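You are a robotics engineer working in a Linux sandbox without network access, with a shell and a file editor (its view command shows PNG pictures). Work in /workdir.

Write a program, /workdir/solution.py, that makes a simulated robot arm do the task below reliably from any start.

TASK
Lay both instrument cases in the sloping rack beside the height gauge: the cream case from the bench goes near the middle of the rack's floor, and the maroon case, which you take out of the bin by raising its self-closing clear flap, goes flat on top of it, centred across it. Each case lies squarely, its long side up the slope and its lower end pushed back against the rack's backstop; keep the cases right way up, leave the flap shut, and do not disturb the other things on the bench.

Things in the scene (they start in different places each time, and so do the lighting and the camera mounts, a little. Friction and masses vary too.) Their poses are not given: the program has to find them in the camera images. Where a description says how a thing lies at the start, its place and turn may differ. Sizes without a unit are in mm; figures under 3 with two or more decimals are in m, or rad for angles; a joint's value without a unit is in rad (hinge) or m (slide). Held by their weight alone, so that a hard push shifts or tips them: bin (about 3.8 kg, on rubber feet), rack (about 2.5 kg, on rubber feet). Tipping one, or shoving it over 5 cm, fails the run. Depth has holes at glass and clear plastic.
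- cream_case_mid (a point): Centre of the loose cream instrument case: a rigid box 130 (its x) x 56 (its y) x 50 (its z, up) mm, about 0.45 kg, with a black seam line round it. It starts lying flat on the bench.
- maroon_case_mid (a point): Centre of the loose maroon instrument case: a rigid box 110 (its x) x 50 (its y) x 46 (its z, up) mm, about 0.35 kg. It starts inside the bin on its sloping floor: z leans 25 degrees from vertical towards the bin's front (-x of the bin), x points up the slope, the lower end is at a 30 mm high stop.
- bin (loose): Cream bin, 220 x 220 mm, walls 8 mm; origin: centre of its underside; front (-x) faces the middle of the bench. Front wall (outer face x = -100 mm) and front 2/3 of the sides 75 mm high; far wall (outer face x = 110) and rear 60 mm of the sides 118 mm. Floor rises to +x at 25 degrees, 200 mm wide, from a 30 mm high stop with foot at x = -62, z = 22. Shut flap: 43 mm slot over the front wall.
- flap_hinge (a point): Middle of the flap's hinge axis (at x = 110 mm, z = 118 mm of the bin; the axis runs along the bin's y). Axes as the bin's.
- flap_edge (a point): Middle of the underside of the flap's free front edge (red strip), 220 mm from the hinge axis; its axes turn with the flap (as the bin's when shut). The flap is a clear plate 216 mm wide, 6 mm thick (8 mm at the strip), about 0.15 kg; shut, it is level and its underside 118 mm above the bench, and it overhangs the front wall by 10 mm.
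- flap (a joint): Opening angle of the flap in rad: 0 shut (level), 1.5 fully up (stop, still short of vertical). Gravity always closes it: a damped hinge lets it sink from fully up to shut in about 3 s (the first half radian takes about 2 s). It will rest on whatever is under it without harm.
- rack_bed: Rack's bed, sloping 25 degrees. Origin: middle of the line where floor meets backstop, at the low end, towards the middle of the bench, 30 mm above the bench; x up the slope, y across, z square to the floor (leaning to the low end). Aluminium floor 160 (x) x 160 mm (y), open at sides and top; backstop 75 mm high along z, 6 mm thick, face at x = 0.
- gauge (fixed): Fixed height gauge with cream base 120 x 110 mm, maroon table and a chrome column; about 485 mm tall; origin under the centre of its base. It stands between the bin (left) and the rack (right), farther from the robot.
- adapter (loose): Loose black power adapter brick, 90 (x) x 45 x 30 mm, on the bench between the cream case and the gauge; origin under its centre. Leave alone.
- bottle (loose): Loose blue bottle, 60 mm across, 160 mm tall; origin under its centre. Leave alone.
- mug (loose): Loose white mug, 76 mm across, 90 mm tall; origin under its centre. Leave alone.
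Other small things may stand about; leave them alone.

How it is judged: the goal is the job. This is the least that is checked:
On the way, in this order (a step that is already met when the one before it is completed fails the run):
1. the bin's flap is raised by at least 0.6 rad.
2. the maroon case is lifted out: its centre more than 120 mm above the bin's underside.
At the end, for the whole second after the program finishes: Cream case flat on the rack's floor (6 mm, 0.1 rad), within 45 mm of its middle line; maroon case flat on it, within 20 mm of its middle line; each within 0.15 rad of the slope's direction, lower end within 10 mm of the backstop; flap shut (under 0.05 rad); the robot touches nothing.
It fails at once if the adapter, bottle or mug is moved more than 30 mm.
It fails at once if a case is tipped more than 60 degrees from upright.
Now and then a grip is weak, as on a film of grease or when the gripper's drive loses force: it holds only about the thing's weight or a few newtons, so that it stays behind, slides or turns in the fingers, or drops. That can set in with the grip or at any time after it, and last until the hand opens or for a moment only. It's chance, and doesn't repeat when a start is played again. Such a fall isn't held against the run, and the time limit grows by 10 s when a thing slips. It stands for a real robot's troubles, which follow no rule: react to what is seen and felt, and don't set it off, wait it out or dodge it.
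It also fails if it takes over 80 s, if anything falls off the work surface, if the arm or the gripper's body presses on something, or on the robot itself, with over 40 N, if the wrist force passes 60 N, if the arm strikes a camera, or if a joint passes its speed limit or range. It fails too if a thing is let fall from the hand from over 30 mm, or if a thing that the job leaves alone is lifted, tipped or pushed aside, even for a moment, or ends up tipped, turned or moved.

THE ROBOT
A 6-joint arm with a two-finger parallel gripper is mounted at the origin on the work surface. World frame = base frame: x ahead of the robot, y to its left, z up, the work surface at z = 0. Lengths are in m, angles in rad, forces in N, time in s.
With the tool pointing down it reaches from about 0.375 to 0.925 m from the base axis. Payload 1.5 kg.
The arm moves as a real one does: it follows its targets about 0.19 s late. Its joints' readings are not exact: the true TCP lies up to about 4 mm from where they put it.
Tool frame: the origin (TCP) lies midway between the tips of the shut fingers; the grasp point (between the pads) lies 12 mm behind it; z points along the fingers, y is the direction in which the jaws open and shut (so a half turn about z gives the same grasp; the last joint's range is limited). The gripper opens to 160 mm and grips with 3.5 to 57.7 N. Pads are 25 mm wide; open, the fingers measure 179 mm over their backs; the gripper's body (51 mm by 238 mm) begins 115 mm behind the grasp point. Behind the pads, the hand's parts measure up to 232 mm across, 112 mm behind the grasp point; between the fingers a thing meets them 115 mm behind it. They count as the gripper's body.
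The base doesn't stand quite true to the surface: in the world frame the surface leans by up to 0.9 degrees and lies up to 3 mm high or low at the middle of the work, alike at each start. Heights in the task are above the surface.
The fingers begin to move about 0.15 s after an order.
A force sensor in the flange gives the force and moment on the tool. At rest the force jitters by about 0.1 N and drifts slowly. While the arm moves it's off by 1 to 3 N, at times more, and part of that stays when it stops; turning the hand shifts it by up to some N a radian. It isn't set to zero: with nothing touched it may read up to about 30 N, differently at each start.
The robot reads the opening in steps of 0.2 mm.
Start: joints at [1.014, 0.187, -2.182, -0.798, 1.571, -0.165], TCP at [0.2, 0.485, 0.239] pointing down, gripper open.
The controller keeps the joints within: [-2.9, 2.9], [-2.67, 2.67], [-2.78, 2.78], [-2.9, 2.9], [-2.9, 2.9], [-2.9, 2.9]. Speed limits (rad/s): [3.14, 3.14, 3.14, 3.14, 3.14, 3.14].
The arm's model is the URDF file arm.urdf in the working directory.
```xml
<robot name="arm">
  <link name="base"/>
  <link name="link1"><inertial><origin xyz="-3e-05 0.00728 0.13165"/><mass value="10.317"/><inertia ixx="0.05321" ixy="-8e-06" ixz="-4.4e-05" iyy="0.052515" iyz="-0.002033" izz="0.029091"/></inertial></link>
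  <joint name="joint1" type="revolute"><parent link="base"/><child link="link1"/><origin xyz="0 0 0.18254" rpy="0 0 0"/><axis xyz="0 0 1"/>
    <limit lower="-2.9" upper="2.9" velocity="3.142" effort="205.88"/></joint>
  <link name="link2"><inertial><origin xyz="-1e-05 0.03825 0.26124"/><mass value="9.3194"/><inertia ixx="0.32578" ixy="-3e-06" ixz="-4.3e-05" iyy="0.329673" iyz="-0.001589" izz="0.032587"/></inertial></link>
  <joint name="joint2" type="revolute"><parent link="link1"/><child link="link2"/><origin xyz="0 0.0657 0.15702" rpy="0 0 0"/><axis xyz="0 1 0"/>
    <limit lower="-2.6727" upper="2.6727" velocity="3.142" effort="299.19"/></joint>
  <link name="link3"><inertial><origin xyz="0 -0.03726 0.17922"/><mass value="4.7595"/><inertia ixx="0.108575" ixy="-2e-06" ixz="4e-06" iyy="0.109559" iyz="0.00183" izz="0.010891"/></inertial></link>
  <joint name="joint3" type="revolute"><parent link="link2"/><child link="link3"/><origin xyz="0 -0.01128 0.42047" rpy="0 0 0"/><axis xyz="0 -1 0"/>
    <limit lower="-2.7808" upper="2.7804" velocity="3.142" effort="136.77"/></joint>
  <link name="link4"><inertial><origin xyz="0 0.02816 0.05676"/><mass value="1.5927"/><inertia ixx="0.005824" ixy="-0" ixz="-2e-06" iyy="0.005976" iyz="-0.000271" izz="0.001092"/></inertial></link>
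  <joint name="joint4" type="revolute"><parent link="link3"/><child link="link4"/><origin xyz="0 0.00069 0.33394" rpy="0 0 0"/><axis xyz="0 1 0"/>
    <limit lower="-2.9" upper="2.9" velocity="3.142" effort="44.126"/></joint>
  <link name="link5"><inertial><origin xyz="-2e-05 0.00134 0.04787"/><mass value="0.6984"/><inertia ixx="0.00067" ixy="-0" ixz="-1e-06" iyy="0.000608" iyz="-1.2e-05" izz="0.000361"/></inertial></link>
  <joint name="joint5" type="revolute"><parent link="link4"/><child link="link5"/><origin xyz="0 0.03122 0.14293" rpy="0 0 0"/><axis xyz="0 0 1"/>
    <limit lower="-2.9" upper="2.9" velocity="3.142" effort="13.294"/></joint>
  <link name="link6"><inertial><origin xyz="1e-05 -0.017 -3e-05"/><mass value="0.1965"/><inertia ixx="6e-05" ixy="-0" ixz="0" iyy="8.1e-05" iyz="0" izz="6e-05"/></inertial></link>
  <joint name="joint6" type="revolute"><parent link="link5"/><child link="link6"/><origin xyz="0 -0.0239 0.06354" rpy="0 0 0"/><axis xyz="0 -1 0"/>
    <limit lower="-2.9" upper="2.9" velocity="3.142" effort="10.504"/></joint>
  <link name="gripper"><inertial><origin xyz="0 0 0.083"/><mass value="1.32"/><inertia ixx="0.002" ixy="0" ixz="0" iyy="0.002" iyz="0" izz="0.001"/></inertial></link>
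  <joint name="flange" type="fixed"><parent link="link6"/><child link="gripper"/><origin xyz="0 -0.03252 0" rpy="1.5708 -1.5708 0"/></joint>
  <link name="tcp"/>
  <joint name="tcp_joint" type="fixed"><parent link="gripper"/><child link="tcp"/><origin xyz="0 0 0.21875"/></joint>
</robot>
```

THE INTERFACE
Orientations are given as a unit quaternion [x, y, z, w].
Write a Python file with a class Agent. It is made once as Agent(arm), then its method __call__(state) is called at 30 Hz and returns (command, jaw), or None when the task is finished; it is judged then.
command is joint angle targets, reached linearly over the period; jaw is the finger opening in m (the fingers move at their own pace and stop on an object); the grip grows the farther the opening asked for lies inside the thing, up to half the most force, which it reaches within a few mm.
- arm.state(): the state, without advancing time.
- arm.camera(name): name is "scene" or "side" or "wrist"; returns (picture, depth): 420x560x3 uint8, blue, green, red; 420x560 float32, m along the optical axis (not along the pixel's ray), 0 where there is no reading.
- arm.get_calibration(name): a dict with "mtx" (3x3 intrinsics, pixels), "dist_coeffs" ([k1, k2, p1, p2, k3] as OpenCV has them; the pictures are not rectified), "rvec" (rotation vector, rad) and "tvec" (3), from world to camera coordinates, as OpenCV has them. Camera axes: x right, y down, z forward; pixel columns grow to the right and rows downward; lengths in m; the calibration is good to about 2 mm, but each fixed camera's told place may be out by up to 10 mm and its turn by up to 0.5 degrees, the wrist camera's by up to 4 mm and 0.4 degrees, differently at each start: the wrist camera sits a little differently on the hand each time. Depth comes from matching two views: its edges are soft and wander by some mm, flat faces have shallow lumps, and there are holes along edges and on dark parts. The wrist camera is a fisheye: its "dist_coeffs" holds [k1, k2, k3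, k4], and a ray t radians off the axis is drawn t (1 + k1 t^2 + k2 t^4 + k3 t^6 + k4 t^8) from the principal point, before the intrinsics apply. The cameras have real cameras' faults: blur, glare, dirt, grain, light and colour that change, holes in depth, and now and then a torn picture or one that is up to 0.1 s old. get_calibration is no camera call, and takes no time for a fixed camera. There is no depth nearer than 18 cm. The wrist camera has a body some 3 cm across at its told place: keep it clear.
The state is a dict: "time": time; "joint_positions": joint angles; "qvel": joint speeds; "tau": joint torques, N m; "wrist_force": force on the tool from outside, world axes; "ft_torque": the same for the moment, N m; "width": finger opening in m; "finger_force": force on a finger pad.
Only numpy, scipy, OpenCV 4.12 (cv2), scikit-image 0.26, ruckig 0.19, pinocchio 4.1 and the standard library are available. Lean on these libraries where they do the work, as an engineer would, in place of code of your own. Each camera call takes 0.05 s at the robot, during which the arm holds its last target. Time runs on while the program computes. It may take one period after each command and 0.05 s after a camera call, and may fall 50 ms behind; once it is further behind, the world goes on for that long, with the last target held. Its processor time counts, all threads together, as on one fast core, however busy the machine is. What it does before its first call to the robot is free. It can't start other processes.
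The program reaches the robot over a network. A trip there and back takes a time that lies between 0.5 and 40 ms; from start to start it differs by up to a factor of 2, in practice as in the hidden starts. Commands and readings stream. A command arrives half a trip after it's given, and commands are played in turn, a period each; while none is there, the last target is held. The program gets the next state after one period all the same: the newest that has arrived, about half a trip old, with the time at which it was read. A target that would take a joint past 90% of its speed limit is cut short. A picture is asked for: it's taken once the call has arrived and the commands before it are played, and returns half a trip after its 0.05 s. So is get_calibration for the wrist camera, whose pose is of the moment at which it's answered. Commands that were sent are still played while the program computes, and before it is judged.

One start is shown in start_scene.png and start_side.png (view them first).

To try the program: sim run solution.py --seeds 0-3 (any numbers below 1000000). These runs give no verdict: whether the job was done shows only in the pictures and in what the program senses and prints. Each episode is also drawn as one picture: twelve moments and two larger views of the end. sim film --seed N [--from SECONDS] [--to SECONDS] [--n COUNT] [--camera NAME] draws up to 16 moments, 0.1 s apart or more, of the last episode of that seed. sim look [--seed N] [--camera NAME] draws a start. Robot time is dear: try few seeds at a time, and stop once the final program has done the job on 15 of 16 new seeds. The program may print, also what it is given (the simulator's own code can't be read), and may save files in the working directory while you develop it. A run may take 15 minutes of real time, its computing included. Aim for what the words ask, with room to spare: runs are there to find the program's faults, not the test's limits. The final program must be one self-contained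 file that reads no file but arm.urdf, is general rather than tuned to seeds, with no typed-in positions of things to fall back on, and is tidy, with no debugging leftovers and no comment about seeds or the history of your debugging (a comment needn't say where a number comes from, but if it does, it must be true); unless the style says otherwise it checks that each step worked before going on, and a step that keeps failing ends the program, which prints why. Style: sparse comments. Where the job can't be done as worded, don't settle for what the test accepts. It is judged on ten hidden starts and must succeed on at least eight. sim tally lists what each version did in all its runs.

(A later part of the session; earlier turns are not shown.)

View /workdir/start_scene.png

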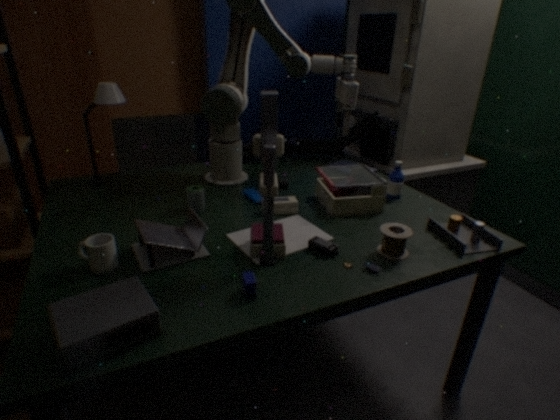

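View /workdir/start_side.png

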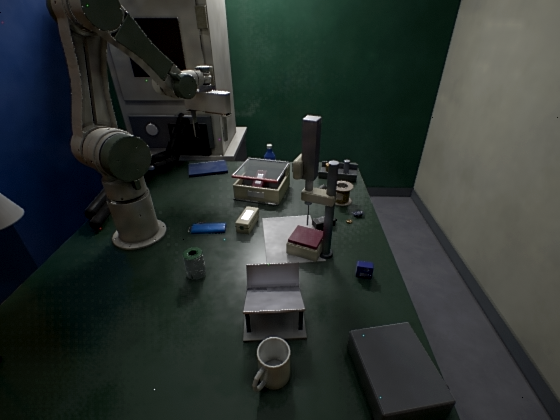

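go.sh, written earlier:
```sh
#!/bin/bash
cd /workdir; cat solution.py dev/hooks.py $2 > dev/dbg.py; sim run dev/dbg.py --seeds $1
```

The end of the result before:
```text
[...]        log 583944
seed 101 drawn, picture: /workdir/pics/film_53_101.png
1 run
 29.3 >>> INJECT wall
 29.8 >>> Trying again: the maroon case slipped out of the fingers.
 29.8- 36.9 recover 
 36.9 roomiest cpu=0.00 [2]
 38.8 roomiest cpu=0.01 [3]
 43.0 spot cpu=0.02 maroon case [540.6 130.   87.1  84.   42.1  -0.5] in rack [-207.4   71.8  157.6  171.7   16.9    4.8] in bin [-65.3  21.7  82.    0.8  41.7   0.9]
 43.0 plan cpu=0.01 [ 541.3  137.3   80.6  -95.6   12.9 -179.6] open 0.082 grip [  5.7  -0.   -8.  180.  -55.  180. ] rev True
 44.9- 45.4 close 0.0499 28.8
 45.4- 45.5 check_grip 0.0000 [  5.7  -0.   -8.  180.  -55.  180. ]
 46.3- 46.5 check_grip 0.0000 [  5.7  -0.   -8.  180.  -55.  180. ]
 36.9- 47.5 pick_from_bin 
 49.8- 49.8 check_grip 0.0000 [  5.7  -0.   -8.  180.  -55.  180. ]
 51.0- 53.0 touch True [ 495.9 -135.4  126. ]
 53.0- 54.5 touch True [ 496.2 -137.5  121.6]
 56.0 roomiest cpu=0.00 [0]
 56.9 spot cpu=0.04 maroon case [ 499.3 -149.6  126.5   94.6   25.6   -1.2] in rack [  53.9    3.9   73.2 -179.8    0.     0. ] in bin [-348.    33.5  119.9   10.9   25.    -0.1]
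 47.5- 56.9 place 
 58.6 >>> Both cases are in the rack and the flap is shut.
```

```bash
cd /workdir; sim run solution.py --seeds 200-207
```

```text
seed 200: ran (48.26 s, 0.88 s of it while the program computed)
  peaks (forces smoothed over 0.04 s; joint_speed as a share of its limit): {'wrist_N': 17.84, 'joint_speed': 0.7}
  printed:
    The grip on the cream case is weak; taking hold again.
    Both cases are in the rack and the flap is shut.
seed 201: ran (42.45 s, 0.97 s of it while the program computed)
  peaks (forces smoothed over 0.04 s; joint_speed as a share of its limit): {'wrist_N': 10.41, 'joint_speed': 0.5}
  printed:
    Both cases are in the rack and the flap is shut.
seed 202: ran (53.76 s, 1.05 s of it while the program computed)
  peaks (forces smoothed over 0.04 s; joint_speed as a share of its limit): {'wrist_N': 10.23, 'joint_speed': 0.69}
  printed:
    The grip on the cream case is weak; taking hold again.
    The grip on the cream case is weak; taking hold again.
    Both cases are in the rack and the flap is shut.
seed 203: ran (44.75 s, 1.52 s of it while the program computed)
  peaks (forces smoothed over 0.04 s; joint_speed as a share of its limit): {'wrist_N': 8.07, 'joint_speed': 0.62}
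  printed:
    Both cases are in the rack and the flap is shut.
seed 204: ran (42.59 s, 0.9 s of it while the program computed)
  peaks (forces smoothed over 0.04 s; joint_speed as a share of its limit): {'wrist_N': 10.97, 'joint_speed': 0.59}
  printed:
    Both cases are in the rack and the flap is shut.
seed 205: ran (43.96 s, 1.1 s of it while the program computed)
  peaks (forces smoothed over 0.04 s; joint_speed as a share of its limit): {'wrist_N': 9.26, 'joint_speed': 0.67}
  printed:
    Both cases are in the rack and the flap is shut.
seed 206: ran (45.98 s, 0.91 s of it while the program computed)
  peaks (forces smoothed over 0.04 s; joint_speed as a share of its limit): {'wrist_N': 10.31, 'joint_speed': 0.47}
  printed:
    The grip on the cream case is weak; taking hold again.
    Both cases are in the rack and the flap is shut.
seed 207: ran (43.44 s, 1.07 s of it while the program computed)
  peaks (forces smoothed over 0.04 s; joint_speed as a share of its limit): {'wrist_N': 9.64, 'joint_speed': 0.69}
  printed:
    Both cases are in the rack and the flap is shut.
seed 200 drawn, picture: /workdir/pics/film_61_200.png
seed 201 drawn, picture: /workdir/pics/film_61_201.png
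seed 202 drawn, picture: /workdir/pics/film_61_202.png
seed 203 drawn, picture: /workdir/pics/film_61_203.png
seed 204 drawn, picture: /workdir/pics/film_61_204.png
seed 205 drawn, picture: /workdir/pics/film_61_205.png
seed 206 drawn, picture: /workdir/pics/film_61_206.png
seed 207 drawn, picture: /workdir/pics/film_61_207.png
8 run
```

```bash
cd /workdir/dev; mv ../data/r* ../data/old/; ./go.sh 202-202; grep -e check_grip -e close -e '>>>' -e plan ../data/r*.txt | cut -c1-170
```

```bash
cd /workdir; python3 -c "
import cv2,numpy as np
t=[cv2.imread(f'pics/film_61_{s}.png')[675:] for s in range(200,208)]
t=[np.hstack([cv2.resize(a[90:300,130:480],None,fx=1.3,fy=1.3),cv2.resize(a[150:400,760:1060],(328,273))]) for a in t]
cv2.imwrite('pics/a.png',np.vstack([np.hstack(t[i:i+2]) for i in range(0,8,2)]))"
```

View /workdir/pics/a.png

```text
seed 202: ran (44.99 s, 1.11 s of it while the program computed)
  peaks (forces smoothed over 0.04 s; joint_speed as a share of its limit): {'wrist_N': 9.35, 'joint_speed': 0.69}
  printed:
    43.5 Both cases are in the rack and the flap is shut.
       cream case [62.7  3.7 25.2 -0.1  0.1  0.1]
       maroon case [55.1  1.6 73.2  0.3  0.1 -0.1]
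       log 588241
seed 202 drawn, picture: /workdir/pics/film_62_202.png
1 run
  2.5 plan cpu=0.01 [489.   20.4  25.4  76.    0.5 179.1] open 0.088 grip [   0.   -0.   -3.    0.    0. -180.] rev True
  4.4 plan cpu=0.00 [489.5  19.1  24.7  76.5   0.3 178.8] open 0.088 grip [   0.   -0.   -3.    0.    0. -180.] rev True
  6.9-  7.4 close 0.0559 28.8
  7.4-  7.6 check_grip 0.0002 [   0.    -0.    -2.8    0.     0.  -180. ]
  8.3-  8.5 check_grip 0.0001 [  -0.    -0.    -2.7    0.    -0.  -180. ]
 12.0- 12.0 check_grip 0.0001 [  -0.    -0.    -2.8    0.    -0.  -180. ]
 26.1 plan cpu=0.00 [ 491.5  311.7   62.1  -92.9   24.8 -179.2] open 0.082 grip [ -0.  -0.  -5. 180.   0. 180.] rev True
 27.9- 28.4 close 0.0499 28.8
 28.4- 28.6 check_grip 0.0014 [  0.   -0.   -6.1 180.   -0.4 180. ]
 29.3- 29.6 check_grip 0.0001 [  0.   -0.   -6.1 180.   -0.5 180. ]
 34.6- 34.6 check_grip 0.0001 [  0.   -0.   -6.1 180.   -0.4 180. ]
 43.5 >>> Both cases are in the rack and the flap is shut.
```

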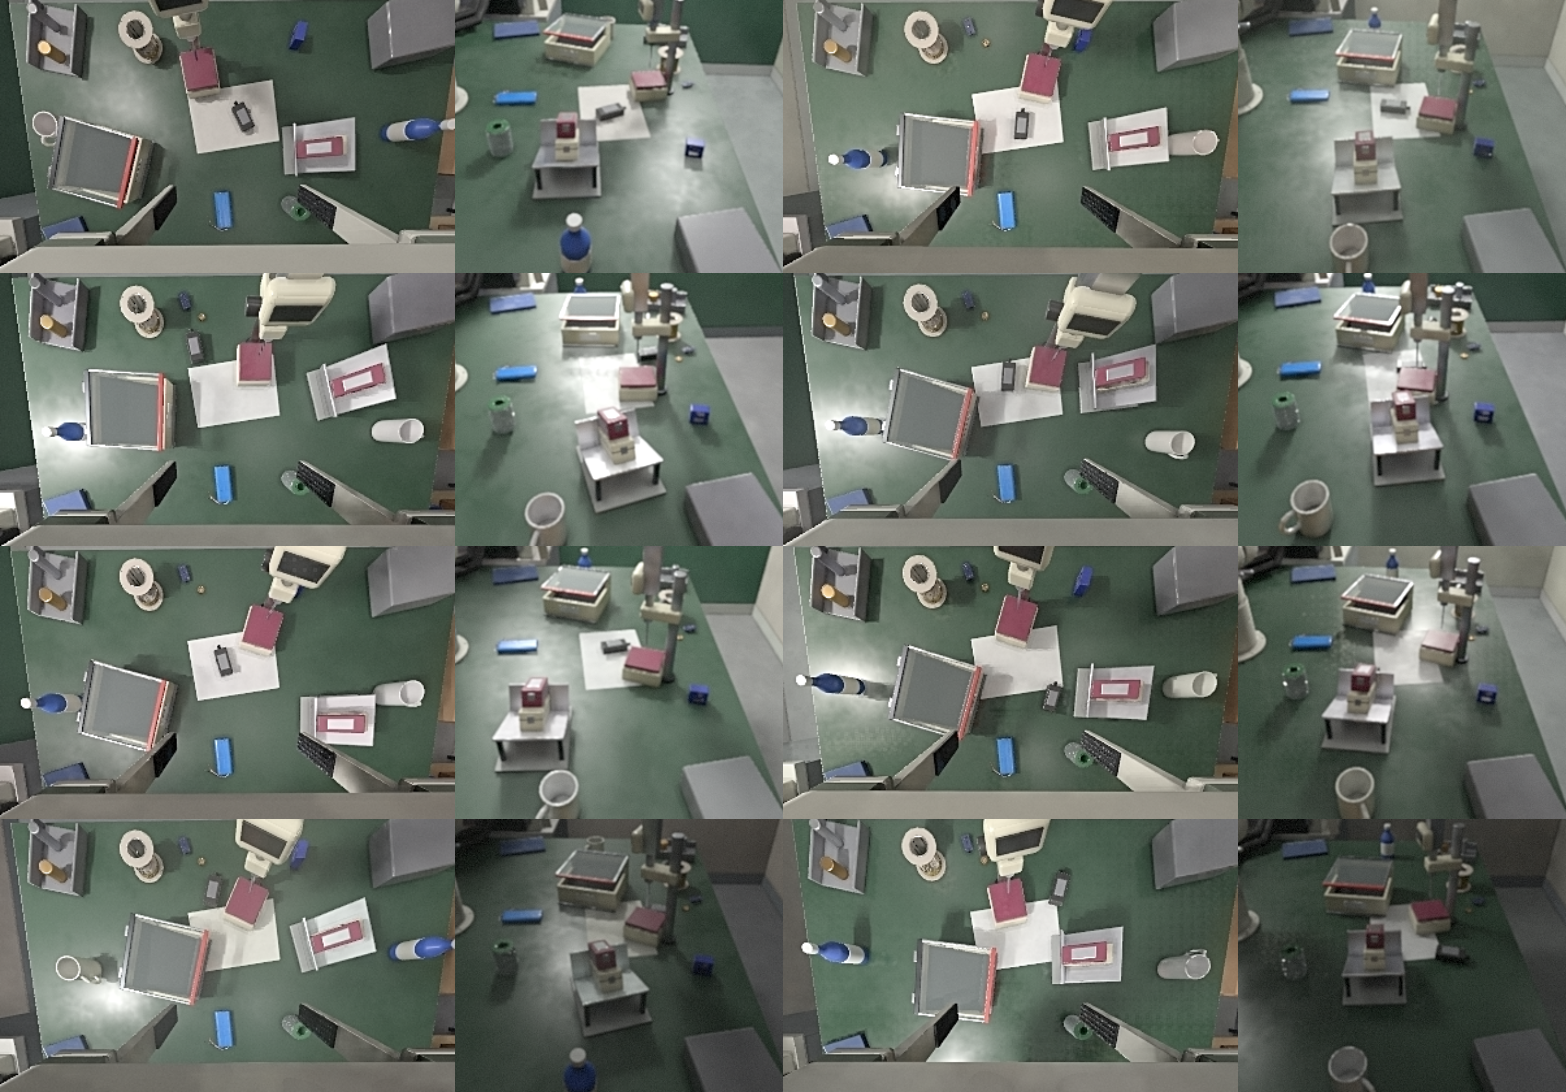

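```bash
cd /workdir; sim film --seed 206 --from 7 --to 13.4 --n 8 --camera wrist; sim run solution.py --seeds 208-215
```

```text
picture: /workdir/pics/part_2_206.png
seed 208: ran (42.82 s, 0.94 s of it while the program computed)
  peaks (forces smoothed over 0.04 s; joint_speed as a share of its limit): {'wrist_N': 10.27, 'joint_speed': 0.5}
  printed:
    Both cases are in the rack and the flap is shut.
seed 209: ran (41.58 s, 0.95 s of it while the program computed)
  peaks (forces smoothed over 0.04 s; joint_speed as a share of its limit): {'wrist_N': 8.61, 'joint_speed': 0.54}
  printed:
    Both cases are in the rack and the flap is shut.
seed 210: ran (41.28 s, 0.97 s of it while the program computed)
  peaks (forces smoothed over 0.04 s; joint_speed as a share of its limit): {'wrist_N': 10.96, 'joint_speed': 0.58}
  printed:
    Both cases are in the rack and the flap is shut.
seed 211: ran (41.98 s, 0.91 s of it while the program computed)
  peaks (forces smoothed over 0.04 s; joint_speed as a share of its limit): {'wrist_N': 7.98, 'joint_speed': 0.48}
  printed:
    Both cases are in the rack and the flap is shut.
seed 212: ran (43.99 s, 0.99 s of it while the program computed)
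  peaks (forces smoothed over 0.04 s; joint_speed as a share of its limit): {'wrist_N': 9.64, 'joint_speed': 0.68}
  printed:
    Both cases are in the rack and the flap is shut.
seed 213: ran (43.98 s, 1.07 s of it while the program computed)
  peaks (forces smoothed over 0.04 s; joint_speed as a share of its limit): {'wrist_N': 9.76, 'joint_speed': 0.56}
  printed:
    Both cases are in the rack and the flap is shut.
seed 214: ran (42.87 s, 0.99 s of it while the program computed)
  peaks (forces smoothed over 0.04 s; joint_speed as a share of its limit): {'wrist_N': 10.25, 'joint_speed': 0.69}
  printed:
    Both cases are in the rack and the flap is shut.
seed 215: ran (44.45 s, 1.12 s of it while the program computed)
  peaks (forces smoothed over 0.04 s; joint_speed as a share of its limit): {'wrist_N': 9.11, 'joint_speed': 0.69}
  printed:
    Both cases are in the rack and the flap is shut.
seed 208 drawn, picture: /workdir/pics/film_70_208.png
seed 209 drawn, picture: /workdir/pics/film_70_209.png
seed 210 drawn, picture: /workdir/pics/film_70_210.png
seed 211 drawn, picture: /workdir/pics/film_70_211.png
seed 212 drawn, picture: /workdir/pics/film_70_212.png
seed 213 drawn, picture: /workdir/pics/film_70_213.png
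seed 214 drawn, picture: /workdir/pics/film_70_214.png
seed 215 drawn, picture: /workdir/pics/film_70_215.png
8 run
```

```bash
cd /workdir; python3 -c "
import cv2,numpy as np
t=[cv2.imread(f'pics/film_70_{s}.png')[675:] for s in range(208,216)]
t=[np.hstack([cv2.resize(a[90:300,130:480],None,fx=1.3,fy=1.3),cv2.resize(a[150:400,760:1060],(328,273))]) for a in t]
cv2.imwrite('pics/a.png',np.vstack([np.hstack(t[i:i+2]) for i in range(0,8,2)]))
import glob
fs=sorted(glob.glob('pics/film_61_2*')+glob.glob('pics/film_70_2*'));u=[]
for f in fs:
    a=cv2.imread(f);s=a[60:190,30:290].astype(int);e=a[510:640,930:1190].astype(int)
    u.append(cv2.resize(np.clip(np.abs(s-e)*3,0,255).astype(np.uint8),None,fx=1.5,fy=1.5))
cv2.imwrite('pics/b.png',np.vstack([np.hstack(u[i:i+4]) for i in range(0,16,4)]))"; sim tally solution.py; grep -n -i -e seed -e debug -e 'open(' solution.py | grep -v 'robot.open\|def open'; wc -l solution.py
```

View /workdir/pics/a.png

View /workdir/pics/b.png

View /workdir/pics/part_2_206.png

```text
versions 1-2: 6 runs
version 3, dev/survey.py: 4 runs, on seeds 0-3; peak wrist force 1 N, highest fall 0 mm, largest shift of a thing to be left alone 0 mm
version 4, dev/grab.py: 20 runs, on seeds 6-25; peak wrist force 0 N, highest fall 0 mm, largest shift of a thing to be left alone 0 mm
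version 5, dev/dbg.py: 1 runs, on seeds 1; peak wrist force 2 N, highest fall 0 mm, largest shift of a thing to be left alone 0 mm
version 6, dev/dbg.py: 1 runs, on seeds 1; peak wrist force 18 N, highest fall 0 mm, largest shift of a thing to be left alone 0 mm
version 7, dev/dbg.py: 2 runs, on seeds 11,22; peak wrist force 14 N, highest fall 0 mm, largest shift of a thing to be left alone 0 mm
version 8, dev/dbg.py: 2 runs, on seeds 11,14; peak wrist force 15 N, highest fall 0 mm, largest shift of a thing to be left alone 0 mm
version 9, dev/dbg.py: 4 runs, on seeds 14,23-25; peak wrist force 20 N, highest fall 22 mm, largest shift of a thing to be left alone 0 mm
version 10, dev/dbg.py: 7 runs, on seeds 14,100-105; peak wrist force 13 N, highest fall 0 mm, largest shift of a thing to be left alone 0 mm
version 11, dev/dbg.py: 5 runs, on seeds 100-104; peak wrist force 13 N, highest fall 100 mm, largest shift of a thing to be left alone 0 mm
version 12, dev/dbg.py: 1 runs, on seeds 101; peak wrist force 9 N, highest fall 31 mm, largest shift of a thing to be left alone 0 mm
version 13, solution.py as it stands: 16 runs, on seeds 200-215; peak wrist force 18 N, highest fall 0 mm, largest shift of a thing to be left alone 0 mm
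version 14, dev/dbg.py: 1 runs, on seeds 202; peak wrist force 9 N, highest fall 0 mm, largest shift of a thing to be left alone 0 mm
268:        seed, grid, normals = labels[window] == index + 1, view.grid[window], smooth[window]
269:        if taken[window][seed].mean() > 0.5:
271:        alignment = normals @ np.median(normals[seed], axis=0)
273:        inliers = seed & aligned
973 solution.py
```

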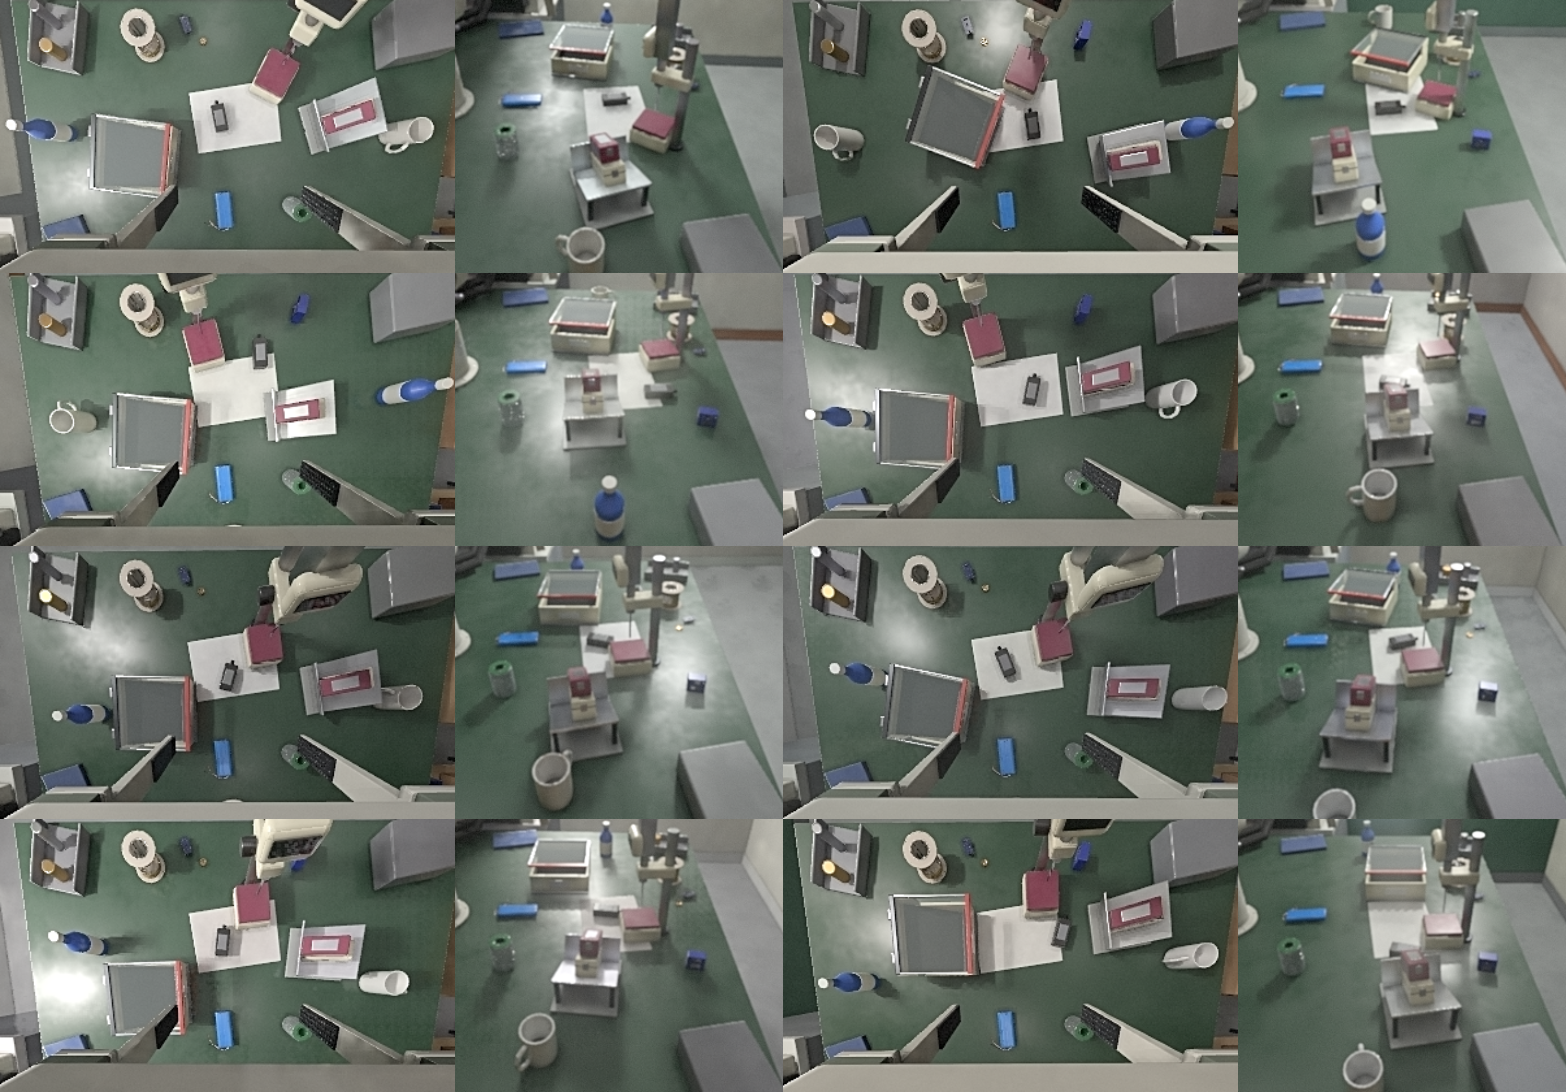

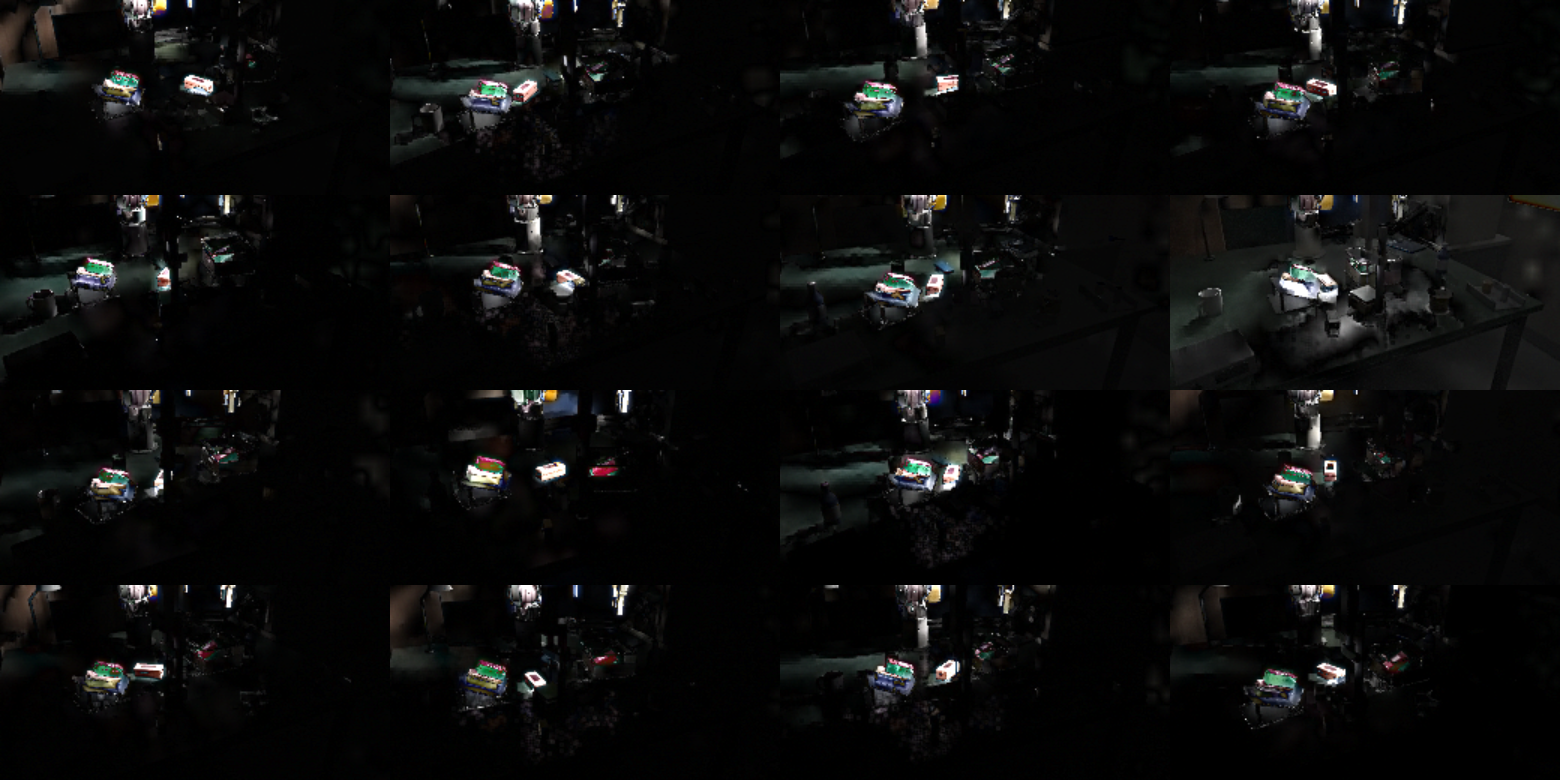

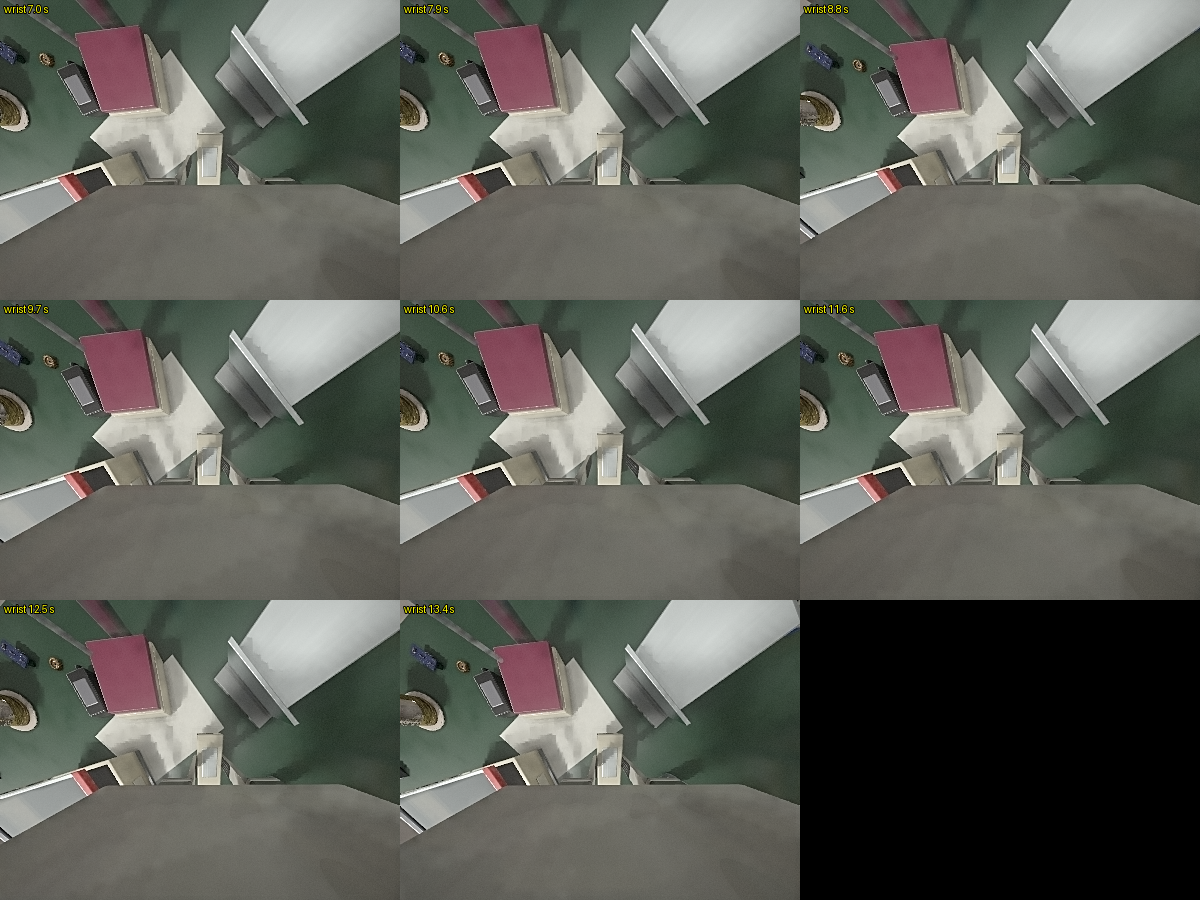

